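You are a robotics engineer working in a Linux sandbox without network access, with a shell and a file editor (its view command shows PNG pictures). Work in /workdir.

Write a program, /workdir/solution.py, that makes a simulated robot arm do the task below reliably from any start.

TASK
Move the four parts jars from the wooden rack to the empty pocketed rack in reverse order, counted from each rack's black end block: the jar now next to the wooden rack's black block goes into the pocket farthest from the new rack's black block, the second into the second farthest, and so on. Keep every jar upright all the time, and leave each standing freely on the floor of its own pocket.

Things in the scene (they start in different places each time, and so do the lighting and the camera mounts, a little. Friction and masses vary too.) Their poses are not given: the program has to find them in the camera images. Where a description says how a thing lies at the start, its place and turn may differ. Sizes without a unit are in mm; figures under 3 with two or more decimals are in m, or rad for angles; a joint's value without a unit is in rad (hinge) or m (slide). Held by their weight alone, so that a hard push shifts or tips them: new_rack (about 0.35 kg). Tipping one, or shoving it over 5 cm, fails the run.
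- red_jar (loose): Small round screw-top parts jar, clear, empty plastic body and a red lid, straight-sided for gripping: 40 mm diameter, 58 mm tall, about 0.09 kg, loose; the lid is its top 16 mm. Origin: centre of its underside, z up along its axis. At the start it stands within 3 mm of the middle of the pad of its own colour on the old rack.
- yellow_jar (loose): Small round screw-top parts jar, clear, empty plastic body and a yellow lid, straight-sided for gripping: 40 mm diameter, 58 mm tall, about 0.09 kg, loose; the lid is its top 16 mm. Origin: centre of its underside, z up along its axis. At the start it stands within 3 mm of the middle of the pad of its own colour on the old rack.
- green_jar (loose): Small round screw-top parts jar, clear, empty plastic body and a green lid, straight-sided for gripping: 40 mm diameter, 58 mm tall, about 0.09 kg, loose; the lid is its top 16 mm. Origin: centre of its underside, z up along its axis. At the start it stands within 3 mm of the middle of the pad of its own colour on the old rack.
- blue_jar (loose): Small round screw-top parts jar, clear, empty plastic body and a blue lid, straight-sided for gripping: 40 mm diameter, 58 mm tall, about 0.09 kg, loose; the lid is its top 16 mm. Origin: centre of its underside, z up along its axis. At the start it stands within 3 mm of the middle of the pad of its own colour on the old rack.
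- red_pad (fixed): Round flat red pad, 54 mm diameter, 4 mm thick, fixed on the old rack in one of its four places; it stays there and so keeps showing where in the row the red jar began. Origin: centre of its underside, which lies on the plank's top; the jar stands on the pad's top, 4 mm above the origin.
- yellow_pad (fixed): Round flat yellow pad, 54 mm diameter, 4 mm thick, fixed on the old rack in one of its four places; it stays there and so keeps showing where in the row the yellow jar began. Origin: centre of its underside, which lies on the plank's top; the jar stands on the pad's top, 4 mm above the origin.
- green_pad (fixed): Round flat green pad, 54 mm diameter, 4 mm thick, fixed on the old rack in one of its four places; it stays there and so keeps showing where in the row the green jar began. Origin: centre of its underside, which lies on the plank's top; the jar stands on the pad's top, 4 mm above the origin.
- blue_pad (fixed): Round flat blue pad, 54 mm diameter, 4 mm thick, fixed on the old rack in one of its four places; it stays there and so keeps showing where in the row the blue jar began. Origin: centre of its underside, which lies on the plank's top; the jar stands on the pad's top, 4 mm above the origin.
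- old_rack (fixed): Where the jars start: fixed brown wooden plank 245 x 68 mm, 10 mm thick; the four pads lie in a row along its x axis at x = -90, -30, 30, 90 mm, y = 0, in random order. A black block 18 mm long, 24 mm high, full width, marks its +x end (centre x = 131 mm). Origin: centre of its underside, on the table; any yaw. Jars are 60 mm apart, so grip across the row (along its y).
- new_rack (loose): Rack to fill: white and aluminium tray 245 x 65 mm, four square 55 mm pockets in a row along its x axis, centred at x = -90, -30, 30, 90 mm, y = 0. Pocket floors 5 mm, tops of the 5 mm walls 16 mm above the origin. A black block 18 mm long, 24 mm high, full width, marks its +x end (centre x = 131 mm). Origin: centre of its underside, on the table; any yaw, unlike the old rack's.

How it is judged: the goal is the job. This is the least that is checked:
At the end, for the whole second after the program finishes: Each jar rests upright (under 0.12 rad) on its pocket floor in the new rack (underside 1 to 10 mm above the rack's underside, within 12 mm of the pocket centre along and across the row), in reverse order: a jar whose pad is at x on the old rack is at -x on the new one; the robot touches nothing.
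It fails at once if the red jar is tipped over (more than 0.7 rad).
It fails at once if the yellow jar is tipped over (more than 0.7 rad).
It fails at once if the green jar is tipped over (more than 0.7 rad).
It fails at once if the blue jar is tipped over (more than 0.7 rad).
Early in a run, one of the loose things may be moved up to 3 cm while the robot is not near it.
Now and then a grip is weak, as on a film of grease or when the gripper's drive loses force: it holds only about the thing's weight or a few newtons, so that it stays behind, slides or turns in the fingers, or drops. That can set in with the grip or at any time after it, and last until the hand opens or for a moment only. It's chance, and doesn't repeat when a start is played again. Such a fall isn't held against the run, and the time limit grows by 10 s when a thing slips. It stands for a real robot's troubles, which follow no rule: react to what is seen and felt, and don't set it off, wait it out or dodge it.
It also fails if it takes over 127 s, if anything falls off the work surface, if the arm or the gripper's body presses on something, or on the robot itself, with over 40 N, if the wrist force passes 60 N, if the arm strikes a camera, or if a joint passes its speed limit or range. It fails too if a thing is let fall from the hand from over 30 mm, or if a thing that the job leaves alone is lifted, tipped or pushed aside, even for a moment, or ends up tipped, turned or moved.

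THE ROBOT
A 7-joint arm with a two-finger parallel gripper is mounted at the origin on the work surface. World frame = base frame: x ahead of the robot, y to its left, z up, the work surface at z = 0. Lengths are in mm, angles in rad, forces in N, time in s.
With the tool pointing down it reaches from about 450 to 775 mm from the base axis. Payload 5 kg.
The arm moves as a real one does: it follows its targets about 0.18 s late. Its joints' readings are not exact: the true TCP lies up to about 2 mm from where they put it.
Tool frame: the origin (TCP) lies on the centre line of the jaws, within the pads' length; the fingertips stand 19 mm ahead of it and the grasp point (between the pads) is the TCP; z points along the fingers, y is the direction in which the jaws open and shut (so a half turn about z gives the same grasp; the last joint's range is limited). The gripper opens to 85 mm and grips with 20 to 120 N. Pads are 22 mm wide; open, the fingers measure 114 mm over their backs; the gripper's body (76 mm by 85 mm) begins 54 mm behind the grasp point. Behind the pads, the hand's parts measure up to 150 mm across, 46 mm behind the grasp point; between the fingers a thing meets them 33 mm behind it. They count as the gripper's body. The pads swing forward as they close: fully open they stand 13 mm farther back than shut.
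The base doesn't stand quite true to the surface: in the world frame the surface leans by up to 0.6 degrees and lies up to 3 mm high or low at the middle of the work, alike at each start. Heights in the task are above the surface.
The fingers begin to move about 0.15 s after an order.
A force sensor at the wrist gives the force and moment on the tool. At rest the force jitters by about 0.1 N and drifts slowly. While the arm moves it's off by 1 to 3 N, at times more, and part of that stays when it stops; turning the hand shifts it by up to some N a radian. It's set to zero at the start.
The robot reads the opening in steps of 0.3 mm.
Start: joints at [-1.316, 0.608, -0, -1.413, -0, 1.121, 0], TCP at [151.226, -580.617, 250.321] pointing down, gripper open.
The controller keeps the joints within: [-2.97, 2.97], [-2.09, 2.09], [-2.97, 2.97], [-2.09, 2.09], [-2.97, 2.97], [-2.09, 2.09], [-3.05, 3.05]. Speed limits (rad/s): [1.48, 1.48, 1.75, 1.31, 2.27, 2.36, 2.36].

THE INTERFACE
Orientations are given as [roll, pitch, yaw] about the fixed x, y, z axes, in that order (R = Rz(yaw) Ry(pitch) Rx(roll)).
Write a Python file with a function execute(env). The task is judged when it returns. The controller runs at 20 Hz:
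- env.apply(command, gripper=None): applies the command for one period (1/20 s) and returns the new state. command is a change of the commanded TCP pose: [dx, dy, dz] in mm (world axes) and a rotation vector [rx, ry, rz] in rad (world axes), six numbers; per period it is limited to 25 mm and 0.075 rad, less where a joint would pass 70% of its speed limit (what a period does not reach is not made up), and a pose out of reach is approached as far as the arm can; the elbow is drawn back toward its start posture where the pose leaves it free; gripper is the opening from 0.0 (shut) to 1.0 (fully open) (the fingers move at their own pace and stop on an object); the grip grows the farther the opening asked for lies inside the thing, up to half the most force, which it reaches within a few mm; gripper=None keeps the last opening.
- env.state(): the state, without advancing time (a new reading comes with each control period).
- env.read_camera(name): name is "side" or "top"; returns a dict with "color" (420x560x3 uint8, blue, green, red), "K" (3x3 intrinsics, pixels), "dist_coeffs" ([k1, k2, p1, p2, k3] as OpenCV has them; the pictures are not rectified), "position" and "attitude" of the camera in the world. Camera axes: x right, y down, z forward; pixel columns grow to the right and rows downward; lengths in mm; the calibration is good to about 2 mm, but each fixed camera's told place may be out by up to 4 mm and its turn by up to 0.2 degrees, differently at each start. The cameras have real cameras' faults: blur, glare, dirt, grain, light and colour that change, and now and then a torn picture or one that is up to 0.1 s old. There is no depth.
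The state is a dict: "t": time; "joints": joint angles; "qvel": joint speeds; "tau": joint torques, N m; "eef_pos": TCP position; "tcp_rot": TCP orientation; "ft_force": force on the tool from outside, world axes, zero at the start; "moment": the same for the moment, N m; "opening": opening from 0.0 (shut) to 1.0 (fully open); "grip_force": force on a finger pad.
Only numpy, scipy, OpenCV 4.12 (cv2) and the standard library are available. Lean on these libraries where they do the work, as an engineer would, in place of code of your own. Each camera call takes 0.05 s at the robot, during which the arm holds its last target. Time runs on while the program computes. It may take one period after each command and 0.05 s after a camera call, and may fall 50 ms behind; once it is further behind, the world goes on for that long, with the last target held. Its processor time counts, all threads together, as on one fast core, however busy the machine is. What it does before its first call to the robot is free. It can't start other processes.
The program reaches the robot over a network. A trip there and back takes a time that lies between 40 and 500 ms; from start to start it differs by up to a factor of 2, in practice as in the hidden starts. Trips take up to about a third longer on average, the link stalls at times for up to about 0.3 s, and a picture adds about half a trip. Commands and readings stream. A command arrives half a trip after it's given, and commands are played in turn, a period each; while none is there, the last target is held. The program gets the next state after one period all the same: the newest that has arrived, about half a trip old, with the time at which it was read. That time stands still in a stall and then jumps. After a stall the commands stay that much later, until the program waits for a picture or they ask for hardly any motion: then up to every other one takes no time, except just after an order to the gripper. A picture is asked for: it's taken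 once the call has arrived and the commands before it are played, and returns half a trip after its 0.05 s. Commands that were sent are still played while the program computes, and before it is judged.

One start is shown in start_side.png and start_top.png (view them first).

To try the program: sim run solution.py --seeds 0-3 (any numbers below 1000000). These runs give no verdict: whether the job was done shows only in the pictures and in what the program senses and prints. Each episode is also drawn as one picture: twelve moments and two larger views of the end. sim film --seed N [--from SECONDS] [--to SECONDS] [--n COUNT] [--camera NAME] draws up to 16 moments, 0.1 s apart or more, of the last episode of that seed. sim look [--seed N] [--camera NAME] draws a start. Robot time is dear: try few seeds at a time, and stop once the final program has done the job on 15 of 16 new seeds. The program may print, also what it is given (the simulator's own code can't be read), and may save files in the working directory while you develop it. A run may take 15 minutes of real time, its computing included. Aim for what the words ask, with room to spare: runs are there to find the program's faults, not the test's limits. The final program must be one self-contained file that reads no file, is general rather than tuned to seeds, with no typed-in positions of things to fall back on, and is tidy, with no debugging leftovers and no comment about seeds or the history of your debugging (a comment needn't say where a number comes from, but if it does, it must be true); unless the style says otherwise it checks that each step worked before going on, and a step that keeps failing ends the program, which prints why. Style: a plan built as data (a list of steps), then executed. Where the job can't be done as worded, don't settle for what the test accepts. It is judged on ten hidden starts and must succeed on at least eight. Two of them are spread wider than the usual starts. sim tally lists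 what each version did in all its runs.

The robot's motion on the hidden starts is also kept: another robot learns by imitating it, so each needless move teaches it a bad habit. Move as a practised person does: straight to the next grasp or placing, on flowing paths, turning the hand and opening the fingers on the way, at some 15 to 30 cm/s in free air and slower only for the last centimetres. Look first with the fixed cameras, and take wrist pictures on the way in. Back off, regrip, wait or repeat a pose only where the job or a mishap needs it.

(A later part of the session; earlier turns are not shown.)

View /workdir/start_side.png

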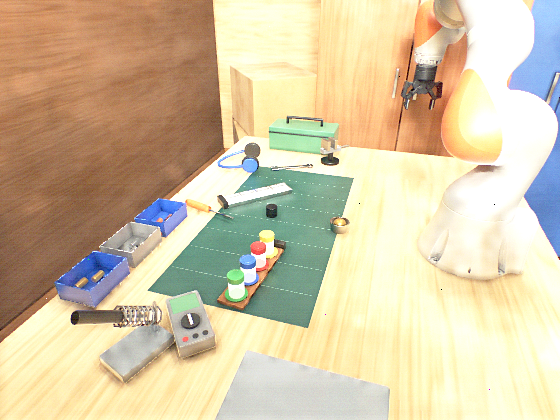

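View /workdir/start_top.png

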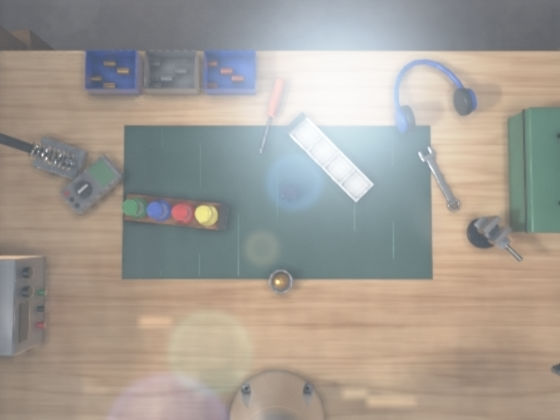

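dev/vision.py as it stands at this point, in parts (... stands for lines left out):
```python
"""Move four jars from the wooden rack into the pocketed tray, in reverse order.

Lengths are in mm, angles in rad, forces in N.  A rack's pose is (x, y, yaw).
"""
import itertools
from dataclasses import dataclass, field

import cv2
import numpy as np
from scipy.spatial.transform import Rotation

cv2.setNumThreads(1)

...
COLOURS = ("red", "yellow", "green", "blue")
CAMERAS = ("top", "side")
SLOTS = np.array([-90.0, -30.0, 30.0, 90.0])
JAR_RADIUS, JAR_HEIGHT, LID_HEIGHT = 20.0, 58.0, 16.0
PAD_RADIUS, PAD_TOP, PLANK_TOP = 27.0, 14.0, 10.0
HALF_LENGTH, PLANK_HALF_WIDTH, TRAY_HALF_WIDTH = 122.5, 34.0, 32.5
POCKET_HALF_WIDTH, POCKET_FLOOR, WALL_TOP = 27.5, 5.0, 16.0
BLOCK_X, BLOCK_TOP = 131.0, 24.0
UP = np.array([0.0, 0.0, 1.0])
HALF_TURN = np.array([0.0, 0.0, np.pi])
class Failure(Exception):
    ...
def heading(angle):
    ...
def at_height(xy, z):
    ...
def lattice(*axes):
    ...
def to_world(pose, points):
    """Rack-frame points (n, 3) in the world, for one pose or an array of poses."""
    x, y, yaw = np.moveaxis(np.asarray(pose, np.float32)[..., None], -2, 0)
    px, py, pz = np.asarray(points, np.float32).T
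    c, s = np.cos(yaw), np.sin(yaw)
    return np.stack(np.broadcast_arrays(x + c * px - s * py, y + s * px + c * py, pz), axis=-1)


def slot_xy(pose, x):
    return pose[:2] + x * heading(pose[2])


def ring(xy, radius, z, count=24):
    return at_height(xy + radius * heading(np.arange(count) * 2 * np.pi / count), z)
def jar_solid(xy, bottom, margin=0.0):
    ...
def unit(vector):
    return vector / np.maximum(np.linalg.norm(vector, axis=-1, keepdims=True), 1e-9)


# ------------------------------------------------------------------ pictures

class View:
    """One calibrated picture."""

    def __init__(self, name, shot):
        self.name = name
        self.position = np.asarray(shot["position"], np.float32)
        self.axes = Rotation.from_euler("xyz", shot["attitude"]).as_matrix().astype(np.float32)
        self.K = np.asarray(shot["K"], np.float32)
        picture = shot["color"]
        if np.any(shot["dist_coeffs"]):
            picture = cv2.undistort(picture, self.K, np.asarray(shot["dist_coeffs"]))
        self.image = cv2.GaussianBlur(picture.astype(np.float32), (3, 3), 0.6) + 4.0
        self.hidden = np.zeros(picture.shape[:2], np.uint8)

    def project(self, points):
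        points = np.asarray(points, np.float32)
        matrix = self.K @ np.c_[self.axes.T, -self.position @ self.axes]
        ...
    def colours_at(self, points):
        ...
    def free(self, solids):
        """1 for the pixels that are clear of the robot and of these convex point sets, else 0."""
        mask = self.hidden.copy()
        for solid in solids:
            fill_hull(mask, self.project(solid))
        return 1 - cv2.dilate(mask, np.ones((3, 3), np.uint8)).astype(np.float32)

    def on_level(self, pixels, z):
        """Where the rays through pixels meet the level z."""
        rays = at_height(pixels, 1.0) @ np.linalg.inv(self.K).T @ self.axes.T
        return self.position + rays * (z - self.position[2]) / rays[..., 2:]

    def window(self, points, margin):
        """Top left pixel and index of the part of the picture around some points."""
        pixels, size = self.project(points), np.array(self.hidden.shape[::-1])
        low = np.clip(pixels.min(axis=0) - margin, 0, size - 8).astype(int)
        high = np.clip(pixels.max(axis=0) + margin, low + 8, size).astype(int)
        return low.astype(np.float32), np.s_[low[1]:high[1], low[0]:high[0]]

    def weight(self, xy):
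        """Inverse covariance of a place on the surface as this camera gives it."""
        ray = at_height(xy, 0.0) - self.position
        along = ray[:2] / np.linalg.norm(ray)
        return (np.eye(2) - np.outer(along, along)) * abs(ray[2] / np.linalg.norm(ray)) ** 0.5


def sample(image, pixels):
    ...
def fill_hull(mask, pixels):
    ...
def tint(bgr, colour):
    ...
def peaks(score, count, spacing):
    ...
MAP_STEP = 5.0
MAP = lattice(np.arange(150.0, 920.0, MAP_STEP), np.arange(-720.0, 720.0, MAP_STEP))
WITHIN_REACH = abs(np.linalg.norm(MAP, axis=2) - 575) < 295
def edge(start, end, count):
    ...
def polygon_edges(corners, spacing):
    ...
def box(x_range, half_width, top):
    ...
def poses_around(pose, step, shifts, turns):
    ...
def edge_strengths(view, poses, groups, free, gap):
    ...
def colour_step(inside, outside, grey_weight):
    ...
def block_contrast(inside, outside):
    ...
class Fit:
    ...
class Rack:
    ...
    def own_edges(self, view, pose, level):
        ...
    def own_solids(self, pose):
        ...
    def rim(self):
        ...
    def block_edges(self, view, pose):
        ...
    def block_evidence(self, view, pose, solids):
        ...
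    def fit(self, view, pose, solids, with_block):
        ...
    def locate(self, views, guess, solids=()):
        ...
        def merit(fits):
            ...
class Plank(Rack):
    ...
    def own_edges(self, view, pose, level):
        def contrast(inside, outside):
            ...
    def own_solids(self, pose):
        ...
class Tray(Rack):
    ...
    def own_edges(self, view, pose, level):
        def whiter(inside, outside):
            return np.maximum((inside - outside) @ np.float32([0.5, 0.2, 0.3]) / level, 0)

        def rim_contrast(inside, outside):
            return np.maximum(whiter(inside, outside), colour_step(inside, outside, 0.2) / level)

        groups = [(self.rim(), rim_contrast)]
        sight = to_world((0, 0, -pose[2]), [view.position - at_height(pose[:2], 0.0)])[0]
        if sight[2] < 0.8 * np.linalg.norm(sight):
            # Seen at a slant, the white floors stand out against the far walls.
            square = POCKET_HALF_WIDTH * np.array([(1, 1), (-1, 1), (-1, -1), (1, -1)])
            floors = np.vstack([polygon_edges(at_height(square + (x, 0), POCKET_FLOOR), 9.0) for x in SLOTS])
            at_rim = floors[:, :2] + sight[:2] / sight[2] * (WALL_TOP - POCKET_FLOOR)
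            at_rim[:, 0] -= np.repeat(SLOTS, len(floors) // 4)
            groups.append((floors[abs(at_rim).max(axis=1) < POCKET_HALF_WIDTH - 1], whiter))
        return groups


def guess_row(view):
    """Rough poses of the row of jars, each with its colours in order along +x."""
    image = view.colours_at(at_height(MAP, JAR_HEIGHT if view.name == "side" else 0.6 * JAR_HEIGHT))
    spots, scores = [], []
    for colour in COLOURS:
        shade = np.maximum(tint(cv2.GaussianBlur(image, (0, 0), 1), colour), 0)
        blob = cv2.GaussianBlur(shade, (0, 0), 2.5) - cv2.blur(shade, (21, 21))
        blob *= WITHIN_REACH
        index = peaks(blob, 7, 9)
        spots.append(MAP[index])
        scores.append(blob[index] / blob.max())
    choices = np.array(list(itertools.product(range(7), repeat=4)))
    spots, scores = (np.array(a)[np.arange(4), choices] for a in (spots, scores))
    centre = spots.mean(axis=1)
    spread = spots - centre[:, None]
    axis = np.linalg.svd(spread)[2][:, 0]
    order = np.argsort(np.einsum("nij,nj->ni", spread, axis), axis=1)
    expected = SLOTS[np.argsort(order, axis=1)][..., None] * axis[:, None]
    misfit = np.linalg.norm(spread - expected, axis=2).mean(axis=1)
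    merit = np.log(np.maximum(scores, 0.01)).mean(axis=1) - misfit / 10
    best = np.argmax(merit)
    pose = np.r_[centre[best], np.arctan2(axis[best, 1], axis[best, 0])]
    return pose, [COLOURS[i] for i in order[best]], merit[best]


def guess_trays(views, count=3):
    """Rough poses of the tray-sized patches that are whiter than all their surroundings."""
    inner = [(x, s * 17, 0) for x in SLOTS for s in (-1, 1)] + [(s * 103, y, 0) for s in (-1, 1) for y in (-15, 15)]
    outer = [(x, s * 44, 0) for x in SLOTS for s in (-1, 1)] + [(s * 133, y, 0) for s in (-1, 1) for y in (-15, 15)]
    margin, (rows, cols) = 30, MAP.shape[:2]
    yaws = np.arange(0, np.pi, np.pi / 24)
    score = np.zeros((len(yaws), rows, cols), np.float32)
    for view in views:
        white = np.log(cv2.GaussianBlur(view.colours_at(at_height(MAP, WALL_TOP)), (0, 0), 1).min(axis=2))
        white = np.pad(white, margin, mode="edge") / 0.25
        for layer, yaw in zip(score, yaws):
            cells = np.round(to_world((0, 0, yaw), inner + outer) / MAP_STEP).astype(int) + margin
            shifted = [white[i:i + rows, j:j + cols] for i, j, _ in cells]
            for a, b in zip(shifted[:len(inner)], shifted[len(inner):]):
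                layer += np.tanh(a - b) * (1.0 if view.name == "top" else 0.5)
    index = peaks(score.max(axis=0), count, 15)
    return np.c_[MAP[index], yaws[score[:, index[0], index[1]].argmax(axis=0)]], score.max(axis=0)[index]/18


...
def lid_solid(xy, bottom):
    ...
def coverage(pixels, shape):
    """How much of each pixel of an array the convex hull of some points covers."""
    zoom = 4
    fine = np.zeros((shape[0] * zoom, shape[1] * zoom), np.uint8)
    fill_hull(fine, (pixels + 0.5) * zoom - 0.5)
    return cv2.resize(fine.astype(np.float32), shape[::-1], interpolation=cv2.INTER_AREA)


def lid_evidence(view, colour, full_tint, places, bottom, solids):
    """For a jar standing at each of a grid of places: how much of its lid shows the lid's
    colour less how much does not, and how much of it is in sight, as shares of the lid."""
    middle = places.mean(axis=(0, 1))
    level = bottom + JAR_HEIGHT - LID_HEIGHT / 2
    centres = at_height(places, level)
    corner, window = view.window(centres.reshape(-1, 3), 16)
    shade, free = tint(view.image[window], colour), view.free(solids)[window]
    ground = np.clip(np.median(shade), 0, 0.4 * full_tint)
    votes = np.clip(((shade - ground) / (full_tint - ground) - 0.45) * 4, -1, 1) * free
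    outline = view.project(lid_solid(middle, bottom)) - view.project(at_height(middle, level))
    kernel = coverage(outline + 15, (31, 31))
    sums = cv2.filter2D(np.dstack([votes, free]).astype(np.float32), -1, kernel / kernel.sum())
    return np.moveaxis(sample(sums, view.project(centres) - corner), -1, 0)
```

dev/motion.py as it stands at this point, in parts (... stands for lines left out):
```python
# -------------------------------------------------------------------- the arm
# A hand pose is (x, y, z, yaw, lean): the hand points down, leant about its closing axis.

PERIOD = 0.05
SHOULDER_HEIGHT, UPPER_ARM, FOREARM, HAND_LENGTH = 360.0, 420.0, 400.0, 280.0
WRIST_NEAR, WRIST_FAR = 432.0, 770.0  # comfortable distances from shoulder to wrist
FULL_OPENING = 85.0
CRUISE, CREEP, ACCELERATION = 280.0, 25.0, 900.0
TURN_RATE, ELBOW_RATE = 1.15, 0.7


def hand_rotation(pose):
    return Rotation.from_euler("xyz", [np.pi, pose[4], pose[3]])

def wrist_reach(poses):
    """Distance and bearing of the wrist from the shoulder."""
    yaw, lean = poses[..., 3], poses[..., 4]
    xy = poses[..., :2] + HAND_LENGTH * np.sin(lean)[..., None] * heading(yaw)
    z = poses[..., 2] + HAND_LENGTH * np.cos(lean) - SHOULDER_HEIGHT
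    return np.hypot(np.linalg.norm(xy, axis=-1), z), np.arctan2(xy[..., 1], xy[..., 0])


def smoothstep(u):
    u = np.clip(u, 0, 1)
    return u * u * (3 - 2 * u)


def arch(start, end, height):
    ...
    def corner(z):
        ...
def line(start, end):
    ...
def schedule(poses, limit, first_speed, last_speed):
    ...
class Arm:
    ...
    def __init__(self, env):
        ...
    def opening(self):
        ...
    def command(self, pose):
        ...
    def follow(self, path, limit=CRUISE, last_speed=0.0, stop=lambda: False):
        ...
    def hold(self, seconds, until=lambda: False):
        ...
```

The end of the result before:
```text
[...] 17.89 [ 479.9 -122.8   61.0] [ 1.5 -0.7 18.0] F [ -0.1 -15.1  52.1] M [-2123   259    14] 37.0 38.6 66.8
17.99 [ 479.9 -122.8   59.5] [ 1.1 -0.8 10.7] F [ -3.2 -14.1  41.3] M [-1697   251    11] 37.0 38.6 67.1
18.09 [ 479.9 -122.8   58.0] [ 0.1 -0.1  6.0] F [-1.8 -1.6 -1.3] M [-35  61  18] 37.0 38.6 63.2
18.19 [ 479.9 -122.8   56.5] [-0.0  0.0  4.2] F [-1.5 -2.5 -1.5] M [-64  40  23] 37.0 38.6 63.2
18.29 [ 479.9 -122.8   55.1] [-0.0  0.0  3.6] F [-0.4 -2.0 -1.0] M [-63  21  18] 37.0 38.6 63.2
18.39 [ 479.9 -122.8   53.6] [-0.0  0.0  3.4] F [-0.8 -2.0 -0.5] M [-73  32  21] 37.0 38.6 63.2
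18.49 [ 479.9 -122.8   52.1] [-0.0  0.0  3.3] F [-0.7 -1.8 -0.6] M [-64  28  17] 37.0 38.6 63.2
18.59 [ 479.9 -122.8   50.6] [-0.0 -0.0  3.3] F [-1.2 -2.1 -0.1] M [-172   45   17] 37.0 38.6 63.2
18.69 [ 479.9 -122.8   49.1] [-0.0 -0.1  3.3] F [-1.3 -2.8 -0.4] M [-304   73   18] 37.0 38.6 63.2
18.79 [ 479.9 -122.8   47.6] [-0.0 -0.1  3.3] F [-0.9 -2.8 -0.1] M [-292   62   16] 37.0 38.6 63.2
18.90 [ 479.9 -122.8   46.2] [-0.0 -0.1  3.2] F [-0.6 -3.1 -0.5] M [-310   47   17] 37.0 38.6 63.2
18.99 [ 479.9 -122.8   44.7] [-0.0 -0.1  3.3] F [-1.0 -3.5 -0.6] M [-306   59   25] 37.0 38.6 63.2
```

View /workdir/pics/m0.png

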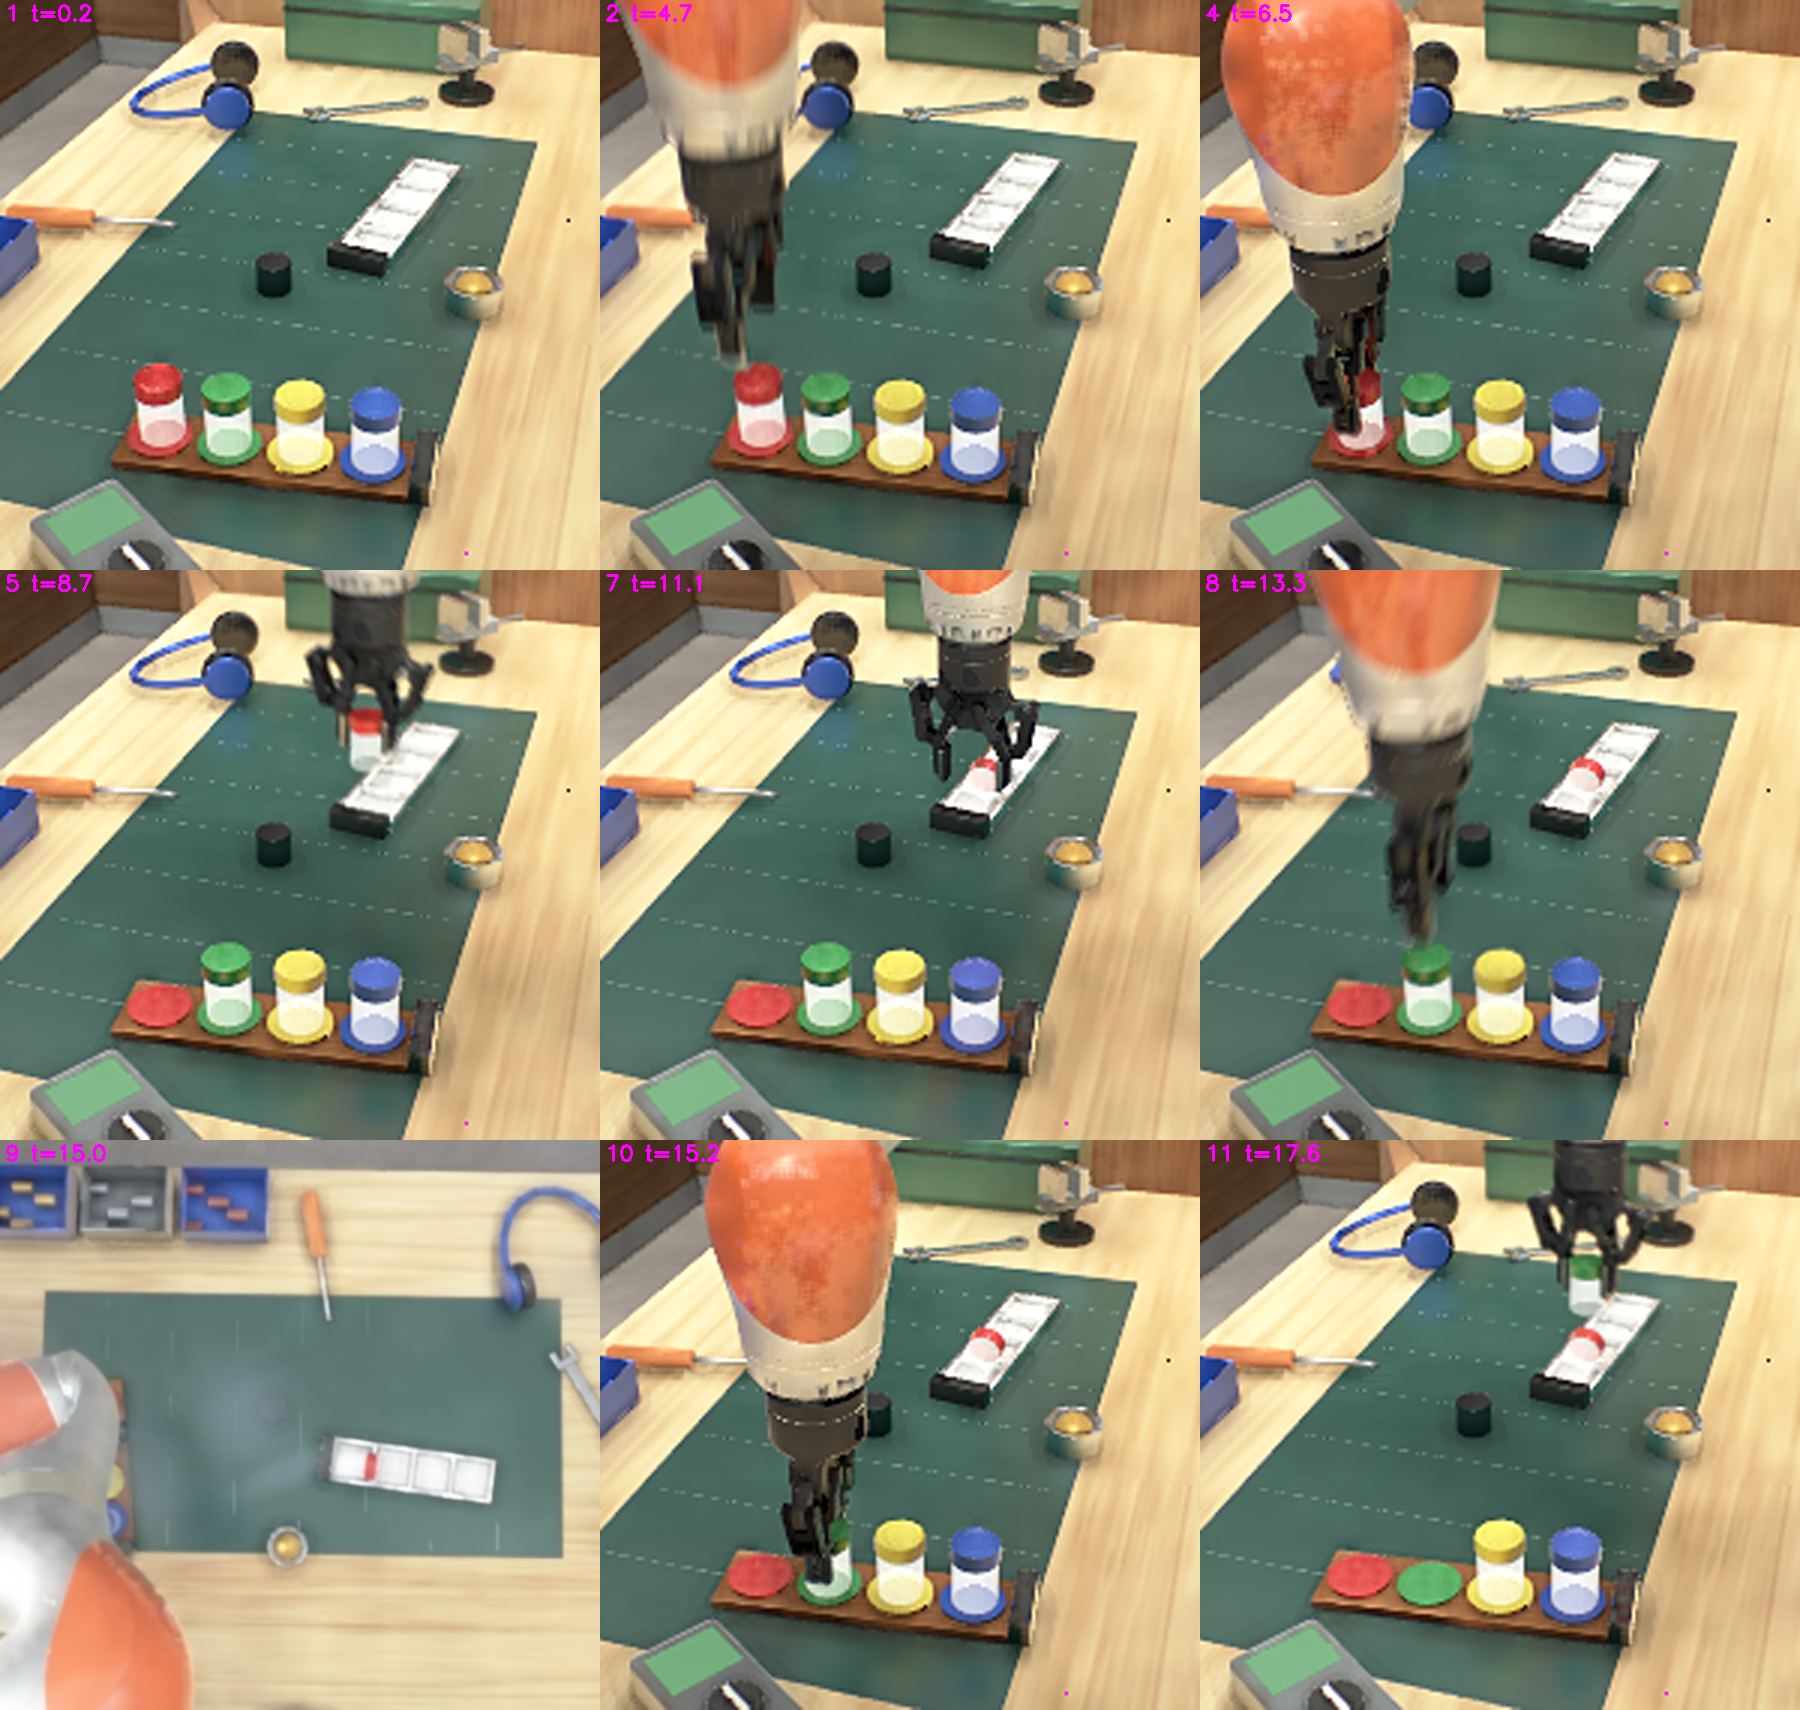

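```bash
cd /workdir; python3 - <<'E'
s=open('dev/vision.py').read()
# ---- view: robot mask
s=s.replace('''    """One calibrated picture."""

    def __init__(self, name, shot):''','''    """One calibrated picture, with the part of it that the robot hides."""

    def __init__(self, name, shot, links=()):''')
s=s.replace('''        self.hidden = np.zeros(picture.shape[:2], np.uint8)
''','''        self.hidden = np.zeros(picture.shape[:2], np.uint8)
        circle = ring((0, 0), 1.0, 0.0, 12) @ self.axes.T
        for link in links:
            fill_hull(self.hidden, self.project(np.vstack([centre + r * circle for centre, r in link])))
''')
a=s.index('    def on_level'); b=s.index('    def window'); s=s[:a]+s[b:]
s=s.replace('"""Inverse covariance of a place on the surface as this camera gives it."""','"""How far to trust this camera, by direction, about a place on the table: (2, 2)."""')
s=s.replace('''    pose = np.r_[centre[best], np.arctan2(axis[best, 1], axis[best, 0])]
    return pose, [COLOURS[i] for i in order[best]], merit[best]''','''    pose = np.r_[centre[best], np.arctan2(axis[best, 1], axis[best, 0])]
    return merit[best], pose, [COLOURS[i] for i in order[best]]''').replace('"""Rough poses of the row of jars, each with its colours in order along +x."""','"""The likeliest row of four coloured spots: its merit, pose, and colours along +x."""')
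s=s.replace('''def guess_trays(views, count=3):
    """Rough poses of the tray-sized patches that are whiter than all their surroundings."""''','''def guess_tray(views):
    """Rough pose of the tray-sized patch that is whiter than what lies all around it."""''')
a=s.index('    index = peaks(score.max(axis=0), count, 15)'); b=s.index('\n\n\n# ---',a)
s=s[:a]+'''    turn, row, col = np.unravel_index(np.argmax(score * WITHIN_REACH), score.shape)
    return np.r_[MAP[row, col], yaws[turn]]'''+s[b:]
a=s.index('def lid_evidence')
s=s[:a]+'''def square_grid(reach, step):
    axis = step * np.arange(-(reach // step), reach // step + 1)
    return lattice(axis, axis)


@dataclass(eq=False)
class Jar:
    colour: str
    pad: float  # x of its pad on the wooden rack; its pocket is at -pad on the tray
    xy: np.ndarray
    bottom: float = PAD_TOP
    held: bool = False
    released_at: np.ndarray = None  # where the hand set it down in its pocket, once it has
    placing_error: np.ndarray = None  # from there to where it was then seen
    full_tint: dict = field(default_factory=dict)  # by camera
    decoys: dict = field(default_factory=dict)  # by camera: pixels of other things of its colour

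    def learn_looks(self, view, xy):
        """Note the lid's colour, and what else has it, while the jar is seen on its pad at xy."""
        shade = tint(view.image, self.colour)
        on_lid = sample(shade, view.project(ring(xy, 9.0, PAD_TOP + JAR_HEIGHT - 4))[None])
        self.full_tint[view.name] = max(float(np.median(on_lid)), 0.12)
        decoys = (cv2.blur(shade, (3, 3)) > 0.55 * self.full_tint[view.name]).astype(np.uint8)
        decoys[view.free([jar_solid(xy, PAD_TOP, 12.0)]) == 0] = 0
        fill_hull(decoys, view.project(ring(xy, PAD_RADIUS + 1, PAD_TOP)))
        self.decoys[view.name] = decoys

    def colour_evidence(self, view, places, bottom, free):
        """For a grid of places: the share of the lid that shows its colour less the share
        that does not, and the share that can be judged at all."""
        middle, level = places.mean(axis=(0, 1)), bottom + JAR_HEIGHT - LID_HEIGHT / 2
        centres = at_height(places, level)
        corner, window = view.window(centres.reshape(-1, 3), 16)
        shade, full = tint(view.image[window], self.colour), self.full_tint[view.name]
        ground = np.clip(np.median(shade), 0, 0.4 * full)
        votes = np.clip(((shade - ground) / (full - ground) - 0.4) * 4, -1, 1)
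        free = free[window] * (1 - self.decoys[view.name][window])
        outline = view.project(lid_solid(middle, bottom)) - view.project(at_height(middle, level))
        kernel = coverage(outline + 15, (31, 31))
        sums = cv2.filter2D(np.dstack([votes * free, free]).astype(np.float32), -1, kernel / kernel.sum())
        return np.moveaxis(sample(sums, view.project(centres) - corner), -1, 0)

    def edge_evidence(self, view, places, bottom, free):
        """For a small grid of places: how sharply the lid's outline shows."""
        middle = places.mean(axis=(0, 1))
        solid = lid_solid(middle, bottom)
        solid = solid[cv2.convexHull(view.project(solid), returnPoints=False).ravel()]
        outward = unit(view.project(solid) - view.project(solid.mean(axis=0)))
        pixels = view.project(solid + at_height(places - middle, 0.0).reshape(-1, 1, 3))
        inside, outside = (tint(sample(view.image, pixels + side * outward), self.colour) for side in (-1, 1))
        step = (np.maximum(inside, 0) - np.maximum(outside, 0)) / self.full_tint[view.name]
        seen = sample(free * (1 - self.decoys[view.name]), pixels)
        return (np.clip(step, 0, 0.7) * seen).mean(axis=1).reshape(places.shape[:2])


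# ------------------------------------------------------------------ the scene

def fuse(views, poses):
    """One pose from each camera's; heading and distance are poor from the side."""
    weights = [view.weight(poses["top"][:2]) for view in views]
    xy = np.linalg.solve(sum(weights), sum(w @ poses[v.name][:2] for v, w in zip(views, weights)))
    return np.r_[xy, poses["top"][2]]


class Scene:
    """Where the racks and jars are, found at the start and kept up to date."""

    def __init__(self, views):
        _, guess, colours = max((guess_row(view) for view in views), key=lambda row: row[0])
        plank_seen = Plank().locate(views, guess)
        self.plank = fuse(views, plank_seen)
        if np.cos(self.plank[2] - guess[2]) < 0:
            colours.reverse()
        self.jars = [Jar(colour, x, slot_xy(self.plank, x)) for colour, x in zip(colours, SLOTS)]
        tray_seen = Tray().locate(views, guess_tray(views), self.jar_solids())
        self.tray = fuse(views, tray_seen)

        # What each camera adds to a place, near the wooden rack and near the tray.
        self.plank_bias = {name: pose[:2] - self.plank[:2] for name, pose in plank_seen.items()}
        self.tray_bias = {name: pose[:2] - self.tray[:2] for name, pose in tray_seen.items()}
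        self.tray_looks = {view.name: self.tray_patch(view, self.tray[None], 1) for view in views}
        for jar in self.jars:
            for view in views:
                jar.learn_looks(view, jar.xy + self.plank_bias[view.name])
        lids = [self.search(jar, views[1:], jar.xy, 15, PAD_TOP).xy - jar.xy for jar in self.jars]
        self.plank_bias["side"] += np.median(lids, axis=0)
        self.update(views)

    def pocket(self, jar):
        return slot_xy(self.tray, -jar.pad)

    def aim(self, jar):
        """Where the hand should go to put a jar in the middle of its pocket."""
        errors = [j.placing_error for j in self.jars if j.placing_error is not None]
        return self.pocket(jar) - sum(errors) / (len(errors) + 0.4)

    def off_centre(self, jar, xy):
        """How far a place is from the middle of a jar's pocket, along or across the row."""
        return abs(to_local(self.tray, xy) + [jar.pad, 0]).max()

    def support(self, xy):
        """The height of what a jar at this place stands on."""
        if min(np.linalg.norm(xy - slot_xy(self.plank, x)) for x in SLOTS) < PAD_RADIUS + 8:
            return PAD_TOP
        if np.all(abs(to_local(self.tray, xy)) < [HALF_LENGTH, TRAY_HALF_WIDTH]):
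            return POCKET_FLOOR
        return 0.0

    def jar_solids(self):
        return [jar_solid(jar.xy, jar.bottom, 3.0) for jar in self.jars if not jar.held]

    def bias(self, view, xy):
        to_plank, to_tray = (min(np.sum((xy - slot_xy(rack, x)) ** 2) for x in SLOTS)
                             for rack in (self.plank, self.tray))
        return (self.plank_bias[view.name] * to_tray + self.tray_bias[view.name] * to_plank) / (to_plank + to_tray)

    def update(self, views):
        """Follow whatever is in sight; returns the jars that are plainly not where they were."""
        missing = [jar for jar in self.jars if not jar.held and not self.track_jar(jar, views)]
        self.track_tray(views)
        return missing

    def tray_patch(self, view, poses, stride):
        """Brightness and visibility of spots on and around the tray, for each of some poses."""
        pixels = view.project(to_world(poses + [*self.tray_bias[view.name], 0], TRAY_SPOTS[::stride]))
        return np.log(sample(view.image[..., 0], pixels)), sample(view.free(self.jar_solids()), pixels)

    def tray_likeness(self, views, poses, stride):
        """Correlation with the tray's first pictures at some poses, and the share in sight."""
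        likeness = in_sight = 0.0
        for view in views:
            now, seen = self.tray_patch(view, poses, stride)
            then, seen_then = (a[:, ::stride] for a in self.tray_looks[view.name])
            seen = seen * seen_then + 1e-6
            now, then = (a - (a * seen).sum(axis=1, keepdims=True) / seen.sum(axis=1, keepdims=True)
                         for a in (now, then))
            likeness += (unit(now * seen) * unit(then * seen)).sum(axis=1) * seen.mean(axis=1)
            in_sight += seen.mean(axis=1)
        return likeness / in_sight, in_sight

    def track_tray(self, views):
        (before,), (in_sight,) = self.tray_likeness(views, self.tray[None], 1)
        if in_sight < 0.3 or before > 0.98:
            trace("tray same", before, in_sight)
            return
        pose = self.tray
        for step, shifts, turns, stride in ((5.0, 7, 4, 7), (2.0, 2, 1, 3), (0.7, 2, 1, 1)):
            poses = poses_around(pose, step, shifts, turns)
            likeness, in_sight = self.tray_likeness(views, poses, stride)
            pose = poses[np.argmax(likeness)]
        trace("tray", before, likeness.max(), in_sight.mean(), pose - self.tray)
        if likeness.max() > 0.75 and 1 - before > 1.3 * (1 - likeness.max()) + 0.01:
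            print(f"the new rack has moved by {np.linalg.norm(pose[:2] - self.tray[:2]):.0f} mm")
            self.tray = pose

    def search(self, jar, views, centre, reach, bottom, pull=0.0):
        """The best place for a jar's lid within reach of a centre, to which it is drawn by pull."""
        sights = []
        for view in views:
            bias, distance = self.bias(view, centre), np.linalg.norm(centre - view.position[:2])
            in_front = [lid_solid(other.xy + bias, other.bottom - 2) for other in self.jars
                        if other is not jar and not other.held
                        and np.linalg.norm(other.xy - view.position[:2]) < distance]
            sights.append((view, bias, view.free(in_front)))
        places = centre + square_grid(reach, 2.0)
        evidence = np.array([jar.colour_evidence(v, places + bias, bottom, free) for v, bias, free in sights])
        score = evidence[:, 0].sum(axis=0) - pull * np.linalg.norm(places - centre, axis=2)
        row, col = np.unravel_index(np.argmax(score), score.shape)
        places = places[row, col] + square_grid(6, 1.0)
        score = sum(jar.colour_evidence(v, places + bias, bottom, free)[0]
                    + jar.edge_evidence(v, places + bias, bottom, free) for v, bias, free in sights)
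        weights = np.exp((score - score.max()) / 0.03)
        return Sighting(np.tensordot(weights, places, 2) / weights.sum(), *evidence[:, :, row, col].T)

    def track_jar(self, jar, views):
        """Bring a jar's place up to date; returns False if it is plainly no longer near it."""
        here = self.search(jar, views, jar.xy, 0, jar.bottom)
        found = self.search(jar, views, jar.xy, 38, jar.bottom, pull=0.003)
        trace("jar", jar.colour, here.match, here.in_sight, here.xy - jar.xy, "|", found.match, found.in_sight, found.xy - jar.xy)
        if not found.clear():
            return here.match.sum() > -0.5
        if found.match.sum() > here.match.sum() + 0.3:
            jar.xy = found.xy
        elif len(views) > 1 and here.in_sight.max() > 0.7:
            shift = sum(v.weight(jar.xy) * s for v, s in zip(views, here.in_sight))
            jar.xy = jar.xy + np.linalg.solve(shift + 0.3 * np.eye(2), shift @ (here.xy - jar.xy))
        seen_from_above = views[0].name == "top" and found.in_sight[0] > 0.8
        if jar.released_at is not None and jar.placing_error is None and seen_from_above:
            jar.placing_error = np.clip(found.xy - jar.released_at, -10, 10)
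            trace("placing error", jar.placing_error, "in pocket", to_local(self.tray, found.xy) + [jar.pad, 0])
        return True

    def find_again(self, jar, views):
        """Look all around the place where a jar was lost; returns whether it stands there."""
        bottom = POCKET_FLOOR
        found = self.search(jar, views, jar.xy, 200, bottom, pull=0.0005)
        bottom = self.support(found.xy)
        found = self.search(jar, views, found.xy, 30, bottom)
        trace("again", jar.colour, found, bottom)
        if found.clear():
            jar.xy, jar.bottom = found.xy, bottom
        return found.clear()
'''
s=s.replace('''def fuse(views''','''TRAY_SPOTS = at_height(lattice(np.arange(-134.0, 143.0, 4.0), np.arange(-44.0, 45.0, 4.0)), 13.0).reshape(-1, 3)


@dataclass
class Sighting:
    xy: np.ndarray
    match: np.ndarray  # by camera: see Jar.colour_evidence
    in_sight: np.ndarray

    def clear(self):
        """Whether this is the lid of a standing jar, for every camera that can tell."""
        return self.match.sum() > 0.22 and np.all(self.match > 0.45 * self.in_sight - 0.2)


def fuse(views''')
s=s.replace('''def slot_xy(''','''def to_local(pose, xy):
    return heading(pose[2] + np.array([0, np.pi / 2])) @ (xy - pose[:2])


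def slot_xy(''')
s=s.replace("sight = to_world((0, 0, -pose[2]), [view.position - at_height(pose[:2], 0.0)])[0]","sight = np.r_[to_local(pose, view.position[:2]), view.position[2]]")
m=open('dev/motion.py').read()
a=m.index('class Arm')
m=m[:a]+'''def robot_links(state):
    """The robot's parts, each the hull of two spheres (centre, radius)."""
    swing, pitch = state["joints"][:2]
    tcp = np.asarray(state["eef_pos"])
    _, across, along = Rotation.from_euler("xyz", state["tcp_rot"]).as_matrix().T
    shoulder = SHOULDER_HEIGHT * UP
    elbow = shoulder + UPPER_ARM * np.r_[np.sin(pitch) * heading(swing), np.cos(pitch)]
    chain = [(0 * UP, 140), (shoulder, 120), (elbow, 115), (tcp - HAND_LENGTH * along, 95),
             (tcp - 160 * along, 55), (tcp - 75 * along, 45)]
    links = list(zip(chain, chain[1:]))
    for side in (-across, across):
        pad = tcp + (state["opening"] * FULL_OPENING / 2 + 7) * side
        links += [((tcp + 50 * side - 55 * along, 27), (pad - 20 * along, 16)),
                  ((pad - 20 * along, 14), (pad + 8 * along, 14))]
    return links


class Arm:
    """Streams hand poses to the robot and keeps what it senses."""

    def __init__(self, env):
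        self.env = env
        self.states = deque([env.state()], maxlen=12)
        _, lean, yaw = self.state["tcp_rot"]
        self.pose = np.r_[self.state["eef_pos"], yaw, lean]
        self.rotation = Rotation.from_euler("xyz", self.state["tcp_rot"])
        self.speed = 0.0
        self.jaws = FULL_OPENING

    @property
    def state(self):
        return self.states[-1]

    @property
    def opening(self):
        return self.state["opening"] * FULL_OPENING

    def recent(self, key, count):
        return np.array([state[key] for state in self.states])[-count:]

    def touching(self, threshold):
        """Whether the upward force on the hand has just risen by more than a threshold."""
        force = self.recent("ft_force", 10)[:, 2]
        return force[-1] - np.median(force) > threshold

    def look(self, cameras=CAMERAS):
        views = []
        for name in cameras:
            before = self.env.state()
            shot = self.env.read_camera(name)
            views.append(View(name, shot, robot_links(before) + robot_links(self.env.state())))
        return views

    def command(self, pose):
        rotation = hand_rotation(pose)
        change = np.r_[pose[:3] - self.pose[:3], (rotation * self.rotation.inv()).as_rotvec()]
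        self.states.append(self.env.apply(change, gripper=self.jaws / FULL_OPENING))
        self.pose, self.rotation = pose.copy(), rotation

    def set_jaws(self, width):
        self.jaws = width
        self.command(self.pose)

    def follow(self, path, limit=CRUISE, last_speed=0.0, stop=lambda: False):
        """Move along a path; returns whether stop() cut it short."""
        ticks, self.speed = schedule(path, limit, self.speed, last_speed), 0.0
        for pose in ticks:
            self.command(pose)
            if stop():
                return True
        self.speed = last_speed
        return False

    def relieve(self, lift=0.0):
        """Take back the travel that was ordered beyond a contact."""
        self.command(raised(self.pose, min(self.state["eef_pos"][2] + lift - self.pose[2], 15.0)))

    def hold(self, seconds, until=lambda: False):
        """Stay in place; returns whether until() came true in time."""
        self.speed = 0.0
        for _ in range(round(seconds / PERIOD)):
            self.command(self.pose)
            if until():
                return True
        return False
'''
m=m.replace('''def smoothstep''','''def raised(pose, height):
    return pose + [0, 0, height, 0, 0]


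def smoothstep''').replace("CRUISE, CREEP, ACCELERATION = 280.0, 25.0, 900.0","CRUISE, ACCELERATION = 280.0, 900.0")
j='''

# -------------------------------------------------------------------- the job

GRIP_HEIGHT = 40.0  # of the TCP above the jar's underside
HOVER = 45.0  # the hand comes straight down from this far above a grasp or a placing
TRAVEL_HEIGHT = 135.0  # a carried jar clears the others by over 20 mm
LOOKOUT_HEIGHT = 230.0
APPROACH_WIDTH, RELEASE_WIDTH = 68.0, 58.0
GRIP_WIDTH = 39.2  # a light grip: a jar that meets something slides before the wrist is overloaded
APPROACH_SPEED, TOUCH_SPEED = 110.0, 8.0
MAX_FAILURES = 4


@dataclass(frozen=True)
class Step:
    action: str
    jar: Jar = None

    def __str__(self):
        return self.action.replace("_", " ") + (f" ({self.jar.colour} jar)" if self.jar else "")


def transfer(jar):
    return [Step(action, jar) for action in ("reach", "grip", "carry", "set_down", "release")]


class Mishap(Failure):
    """A step did not work, and these steps make up for the rest of that jar's transfer."""

    def __init__(self, message, remedy):
        super().__init__(message)
        self.remedy = remedy


def choose_hold(hand, scene, jar):
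    """The hand's yaw at the grasp, its yaw at the pocket, and its lean all the while.

    Best is a plumb hand that grips across both rows and turns little.  It leans where
    a place is out of the plumb hand's reach, and turns aside where a jar is in the way.
    """
    turns = np.radians(np.arange(-180, 181, 10))
    leans = np.linspace(-0.45, 0.45, 19)
    others = np.array([other.xy for other in scene.jars if other is not jar])

    def options(xy, bottom, row):
        yaws = row + np.pi * np.round((np.arctan2(xy[1], xy[0]) - row) / np.pi) + turns
        poses = lattice(xy[:1], xy[1:], [bottom + GRIP_HEIGHT], yaws, leans)[0, 0, 0]
        reach, bearing = wrist_reach(poses)
        fingers = xy + np.array([-42, 42])[:, None, None] * heading(yaws + np.pi / 2)
        gap = np.linalg.norm(fingers[:, :, None] - others, axis=3).min(axis=(0, 2))
        cost = (3 * abs(np.sin(turns)) + 0.5 * np.maximum(48 - gap, 0))[:, None]
        cost = cost + 0.3 * np.maximum(0, np.maximum(WRIST_NEAR - reach, reach - WRIST_FAR))
        return yaws, cost + 20 * np.maximum(abs(poses[..., 3] - bearing) - 2.4, 0)

    pick_yaws, pick_cost = options(jar.xy, jar.bottom, (scene.plank if jar.bottom == PAD_TOP else scene.tray)[2])
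    place_yaws, place_cost = options(scene.pocket(jar), POCKET_FLOOR, scene.tray[2])
    turning = 0.3 * abs(pick_yaws - hand[3])[:, None] + 0.6 * abs(pick_yaws[:, None] - place_yaws)
    cost = pick_cost[:, None] + place_cost + turning[..., None] + 4 * abs(leans)
    pick, place, lean = np.unravel_index(np.argmin(cost), cost.shape)
    return pick_yaws[pick], place_yaws[place], leans[lean]


class Job:
    """The steps of the plan.  Each checks its own result and raises a Failure if it is bad."""

    def __init__(self, env):
        self.arm = Arm(env)
        self.scene = self.survey()
        self.place_yaw = 0.0
        self.floor_offset = None  # felt height of the pocket floors less the nominal one

    def survey(self):
        for attempt in range(MAX_FAILURES):
            try:
                return Scene(self.arm.look())
            except Failure:
                if attempt == MAX_FAILURES - 1:
                    raise

    def plan(self):
        """All the steps, with the jars in the order that makes the shortest way."""
        def way(jars):
            stops = [self.arm.pose[:2]] + [xy for jar in jars for xy in (jar.xy, self.scene.pocket(jar))]
            return np.linalg.norm(np.diff(stops, axis=0), axis=1).sum()

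        jars = min(self.scene.jars, self.scene.jars[::-1], key=way)
        return [step for jar in jars for step in transfer(jar)] + [Step("withdraw"), Step("inspect")]

    def come_down(self, target, limit, threshold):
        """Go down to a pose, feeling the way; returns whether the hand met something."""
        arm = self.arm
        if np.linalg.norm(target[:2] - arm.pose[:2]) > 6:
            arm.speed = 0.0
            arm.follow(line(arm.pose, np.r_[target[:2], arm.pose[2], target[3:]]))
        path = line(arm.pose, target)
        touched = arm.follow(path, limit(path[:, 2]), stop=lambda: arm.touching(threshold))
        if touched:
            arm.relieve(0.3)
        return touched

    def reach(self, jar):
        arm, scene = self.arm, self.scene

        def grasp():
            yaw, self.place_yaw, lean = choose_hold(arm.pose, scene, jar)
            return np.r_[jar.xy, jar.bottom + GRIP_HEIGHT, yaw, lean]

        def open_on_the_way():
            if arm.pose[2] > PAD_TOP + JAR_HEIGHT:
                arm.jaws = APPROACH_WIDTH

        jar.released_at = None
        arm.follow(arch(arm.pose, raised(grasp(), HOVER), TRAVEL_HEIGHT), last_speed=APPROACH_SPEED,
                   stop=open_on_the_way)
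        if not scene.track_jar(jar, arm.look(["side"])):
            raise Mishap("the jar is no longer there", [Step("find", jar), *transfer(jar)])
        if self.come_down(grasp(), lambda z: APPROACH_SPEED, 8.0):
            raise Mishap("the fingers met something", [Step("find", jar), *transfer(jar)])

    def grip(self, jar):
        arm = self.arm
        arm.set_jaws(GRIP_WIDTH)
        jar.held = True
        self.scene.update(arm.look())
        if not arm.hold(1.2, lambda: arm.state["grip_force"] > 8 and arm.opening < 2 * JAR_RADIUS + 2):
            message = f"no firm grip ({arm.state['grip_force']:.0f} N at {arm.opening:.0f} mm)"
            self.let_go(jar)
            raise Mishap(message, [Step("find", jar), *transfer(jar)])

    def check_held(self, jar):
        if self.hand_is_empty():
            jar.held, jar.xy = False, self.arm.state["eef_pos"][:2].copy()
            jar.bottom = self.scene.support(jar.xy)
            raise Mishap("the jar slipped from the fingers", [Step("find", jar), *transfer(jar)])

    def hand_is_empty(self):
        return self.arm.recent("grip_force", 3).max() < 0.2

    def carry(self, jar):
        arm = self.arm
        hover = np.r_[self.scene.aim(jar), POCKET_FLOOR + GRIP_HEIGHT + HOVER, self.place_yaw, arm.pose[4]]
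        arm.follow(arch(arm.pose, hover, TRAVEL_HEIGHT), last_speed=APPROACH_SPEED, stop=self.hand_is_empty)
        self.check_held(jar)
        self.scene.track_tray(arm.look(["side"]))

    def set_down(self, jar):
        arm, scene = self.arm, self.scene
        known = self.floor_offset is not None and jar.bottom == PAD_TOP
        floor = POCKET_FLOOR + GRIP_HEIGHT + (self.floor_offset if known else 0.0)
        doubt, rim_speed = (1.5, 30.0) if known else (4.0, 14.0)
        rim = floor + WALL_TOP - POCKET_FLOOR + doubt

        def limit(z):
            return np.interp(z, [floor + doubt, floor + doubt + 4, rim + 1, rim + 16],
                             [TOUCH_SPEED, rim_speed, rim_speed, APPROACH_SPEED])

        xy = scene.aim(jar)
        touched = self.come_down(np.r_[xy, floor - 9, arm.pose[3:]], limit, 4.0)
        height = arm.pose[2] - floor
        trace("touch", touched, height, arm.pose)
        self.check_held(jar)
        if abs(height) > 6:
            raise Failure("rim")
        self.floor_offset = arm.pose[2] - POCKET_FLOOR - GRIP_HEIGHT

    def let_go(self, jar):
        arm = self.arm
        arm.set_jaws(RELEASE_WIDTH)
        self.scene.update(arm.look())
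        jar.held = False
        if not arm.hold(2.0, lambda: arm.opening > 2 * JAR_RADIUS + 5):
            raise Failure("the fingers do not open")

    def release(self, jar):
        jar.xy, jar.bottom, jar.released_at = self.scene.pocket(jar), POCKET_FLOOR, self.arm.pose[:2].copy()
        self.let_go(jar)

    def find(self, jar):
        raise Failure("find")

    def withdraw(self):
        self.arm.follow(line(self.arm.pose, np.r_[self.arm.pose[:2], TRAVEL_HEIGHT, self.arm.pose[3:]]))

    def inspect(self):
        missing = self.scene.update(self.arm.look())
        for jar in self.scene.jars:
            print(f"{jar.colour} jar: {self.scene.off_centre(jar, jar.xy):.1f} mm from the middle of its pocket", jar in missing)


def run(job):
    steps, failures = job.plan(), Counter()
    while steps:
        step = steps.pop(0)
        trace(str(step), job.arm.state["t"])
        try:
            getattr(job, step.action)(*[step.jar] if step.jar else [])
        except Mishap as mishap:
            failures[step] += 1
            if failures[step] == MAX_FAILURES:
                raise Failure(f"{step} keeps failing: {mishap}") from None
            print(f"{step}: {mishap}")
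            steps = mishap.remedy + [later for later in steps if later.jar is not step.jar]


def execute(env):
    try:
        run(Job(env))
        print("done: all four jars stand in their pockets")
    except Failure as failure:
        print(f"stopped: {failure}")
'''
s=s.replace("import itertools\n","import itertools\nfrom collections import Counter, deque\n")
open('dev/src.py','w').write(s+m+j)
E
cat > dev/build.sh <<'E'
#!/bin/bash
# solution.py = src without trace lines; dev/traced.py = src + recorder
cd /workdir
grep -v '^\s*trace(' dev/src.py > solution.py
( cat dev/src.py; sed 's/^def run(/def rec_run(/' dev/rec.py; cat <<'P'
np.set_printoptions(precision=2,suppress=True,linewidth=200)
TR=[]
def trace(*a): TR.append(' '.join(f'{x:.3f}' if isinstance(x,(float,np.floating)) else str(x) for x in a))
_execute=execute
def execute(env):
    TR.clear(); k=rec_run(env,_execute); open(f'/workdir/data/r_{k}.txt','w').write('\n'.join(TR)+'\n')
P
) > dev/traced.py
E
echo "    return k" >> dev/rec.py; chmod +x dev/build.sh; dev/build.sh; sim run dev/traced.py --seeds 0-1; cat data/r_19482.txt
```

```text
seed 0: ran (36.86 s, 0.92 s of it while the program computed)
  peaks (forces smoothed over 0.04 s; joint_speed as a share of its limit): {'wrist_N': 27.81, 'joint_speed': 0.55}
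  printed:
    the new rack has moved by 17 mm
    red jar: 1.3 mm from the middle of its pocket False
    green jar: 1.0 mm from the middle of its pocket False
    yellow jar: 0.8 mm from the middle of its pocket False
    blue jar: 1.6 mm from the middle of its pocket False
    done: all four jars stand in their pockets
    REC 19482
seed 1: ran (28.56 s, 1.02 s of it while the program computed)
  peaks (forces smoothed over 0.04 s; joint_speed as a share of its limit): {'wrist_N': 29.41, 'joint_speed': 0.42}
  printed:
    the new rack has moved by 25 mm
    yellow jar: 3.5 mm from the middle of its pocket False
    red jar: 1.2 mm from the middle of its pocket False
    blue jar: 0.4 mm from the middle of its pocket False
    green jar: 1.2 mm from the middle of its pocket False
    done: all four jars stand in their pockets
    REC 38318
seed 0 drawn, picture: /workdir/pics/film_7_0.png
seed 1 drawn, picture: /workdir/pics/film_7_1.png
2 run
jar red [0.08 0.64] [0.2 1. ] [-0.98 -0.67] | [0.12 0.66] [0.16 1.  ] [-0.98 -0.67]
jar green [0.15 0.54] [0.18 1.  ] [0.05 1.38] | [0.18 0.56] [0.23 1.  ] [0.04 1.39]
jar yellow [0.11 0.72] [0.16 1.  ] [0.3  1.57] | [0.2  0.72] [0.21 1.  ] [0.27 1.6 ]
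jar blue [0.11 0.59] [0.15 1.  ] [-0.58  0.31] | [0.12 0.59] [0.15 1.  ] [-0.58  0.31]
tray same 1.000 2.000
reach (red jar) 0.000
jar red [0.49] [0.76] [ 1.91 -1.63] | [0.51] [0.72] [ 1.9  -1.62]
grip (red jar) 5.250
jar green [0.   0.46] [0. 1.] [ 0.5  -1.06] | [-0.    0.55] [0. 1.] [ 0.51 -1.09]
jar yellow [0.   0.72] [0. 1.] [ 0.21 -1.03] | [0.   0.72] [0. 1.] [ 0.21 -1.03]
jar blue [0.   0.52] [0. 1.] [-0.07 -0.24] | [0.   0.52] [0. 1.] [-0.07 -0.24]
tray 0.777 0.985 2.000 [  3. -17.   0.]
carry (red jar) 5.683
tray 0.968 0.970 0.870 [-0.7  0.7  0. ]
set down (red jar) 7.783
touch True -0.756 [490.84 -79.06  44.24   1.44   0.  ]
release (red jar) 10.258
jar green [0.15 0.54] [0.19 1.  ] [-0.32  0.83] | [0.16 0.55] [0.19 1.  ] [-0.32  0.83]
jar yellow [0.11 0.74] [0.17 1.  ] [-0.09  1.05] | [0.21 0.73] [0.23 1.  ] [-0.13  1.11]
jar blue [0.11 0.59] [0.16 1.  ] [-0.2   0.05] | [0.12 0.59] [0.16 1.  ] [-0.2   0.05]
tray 0.871 0.877 0.527 [-1.   0.7  0. ]
reach (green jar) 10.717
jar green [0.18] [0.55] [ 2.23 -3.22] | [0.23] [0.48] [ 2.3  -3.39]
grip (green jar) 13.492
jar red [0.74 0.58] [1. 1.] [ 0.9  -1.49] | [0.74 0.58] [1. 1.] [ 0.9  -1.49]
placing error [ 0.9  -1.49] in pocket [-1.36 -1.09]
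jar yellow [0.   0.72] [0. 1.] [ 0.16 -1.82] | [-0.    0.73] [0. 1.] [ 0.17 -1.82]
jar blue [0.   0.54] [0. 1.] [ 0.17 -0.16] | [0.   0.54] [-0.  1.] [ 0.17 -0.16]
tray same 0.982 1.559
carry (green jar) 13.933
tray 0.963 0.965 0.598 [-0.7  0.   0. ]
set down (green jar) 16.183
touch True -0.097 [ 482.36 -137.48   44.15    1.44    0.  ]
release (green jar) 17.808
jar red [0.   0.22] [-0.    0.48] [ 1.19 -3.82] | [-0.    0.26] [0.   0.38] [ 1.45 -4.99]
jar yellow [0.1  0.74] [0.16 1.  ] [0.04 1.25] | [0.2  0.73] [0.22 1.  ] [0.02 1.29]
jar blue [0.11 0.58] [0.15 1.  ] [-0.08  0.32] | [0.12 0.58] [0.15 1.  ] [-0.08  0.32]
tray 0.929 0.932 0.373 [-0.7  -0.7  -0.01]
reach (yellow jar) 18.292
jar yellow [0.31] [0.53] [ 2.16 -3.51] | [0.37] [0.46] [ 2.15 -3.53]
grip (yellow jar) 21.208
jar red [ 0.76 -0.  ] [1. 0.] [ 0.44 -0.02] | [ 0.76 -0.  ] [1. 0.] [ 0.44 -0.02]
jar green [0.74 0.05] [1.   0.17] [1.06 0.31] | [0.71 0.05] [1.   0.17] [1.06 0.31]
placing error [ 1.71 -0.75] in pocket [ 0.45 -1.01]
jar blue [0.   0.34] [0. 1.] [-0.07 -0.06] | [-0.    0.35] [0. 1.] [-0.06 -0.1 ]
tray 0.974 0.977 1.159 [-0.7 -0.7  0. ]
carry (yellow jar) 21.667
tray 0.967 0.969 0.472 [-0.7  0.7  0. ]
set down (yellow jar) 24.117
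touch True 0.073 [ 474.09 -197.1    44.22    1.44    0.  ]
release (yellow jar) 25.642
jar red [0.63 0.58] [1. 1.] [-0.03 -0.33] | [0.63 0.58] [1. 1.] [-0.03 -0.33]
jar green [0.05 0.2 ] [0.19 0.35] [ 1.45 -2.39] | [0.07 0.21] [0.15 0.31] [ 1.46 -2.49]
jar blue [0.12 0.54] [0.16 1.  ] [-0.04  0.28] | [0.12 0.54] [0.16 1.  ] [-0.04  0.28]
tray 0.930 0.940 0.550 [-2.    0.   -0.01]
reach (blue jar) 26.067
jar blue [0.07] [0.48] [ 2.77 -3.31] | [0.14] [0.4] [ 2.81 -3.57]
grip (blue jar) 29.342
jar red [0.76 0.  ] [1. 0.] [0.32 0.29] | [0.76 0.  ] [ 1. -0.] [0.32 0.29]
jar green [0.77 0.  ] [1. 0.] [-0.17 -0.13] | [ 0.75 -0.  ] [ 1. -0.] [-0.17 -0.13]
jar yellow [0.72 0.  ] [1. 0.] [-0.68 -1.02] | [0.72 0.  ] [ 1. -0.] [-0.68 -1.02]
placing error [ 0.41 -1.96] in pocket [-1.1   0.54]
tray 0.962 0.964 0.666 [-0.7 -0.7  0. ]
carry (blue jar) 29.758
tray 0.962 0.965 0.329 [-0.7  0.   0. ]
set down (blue jar) 32.408
touch True -0.246 [ 466.46 -256.29   43.97    1.44    0.  ]
release (blue jar) 34.125
jar red [0.7  0.58] [1. 1.] [-0.13 -0.34] | [0.7  0.58] [1. 1.] [-0.13 -0.34]
jar green [0.62 0.6 ] [1.   0.86] [0.43 0.82] | [0.64 0.56] [1.   0.86] [0.43 0.82]
jar yellow [0.44 0.17] [0.58 0.31] [ 1.58 -1.22] | [0.44 0.19] [0.54 0.27] [ 1.58 -1.23]
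tray 0.945 0.951 0.645 [-0.7  0.   0. ]
withdraw 34.550
inspect 35.200
jar red [0.7 0.6] [1. 1.] [-0.12  0.05] | [0.7 0.6] [1. 1.] [-0.12  0.05]
jar green [0.68 0.6 ] [1.   0.85] [0.01 0.11] | [0.69 0.57] [1.   0.85] [0.01 0.11]
jar yellow [0.74 0.59] [0.89 0.86] [1.43 0.03] | [0.74 0.59] [0.89 0.86] [1.43 0.03]
jar blue [0.   0.29] [-0.   0.8] [0.73 5.17] | [-0.    0.38] [0.   0.67] [ 0.   10.04]
tray 0.940 0.946 0.665 [-0.7  0.   0. ]
```

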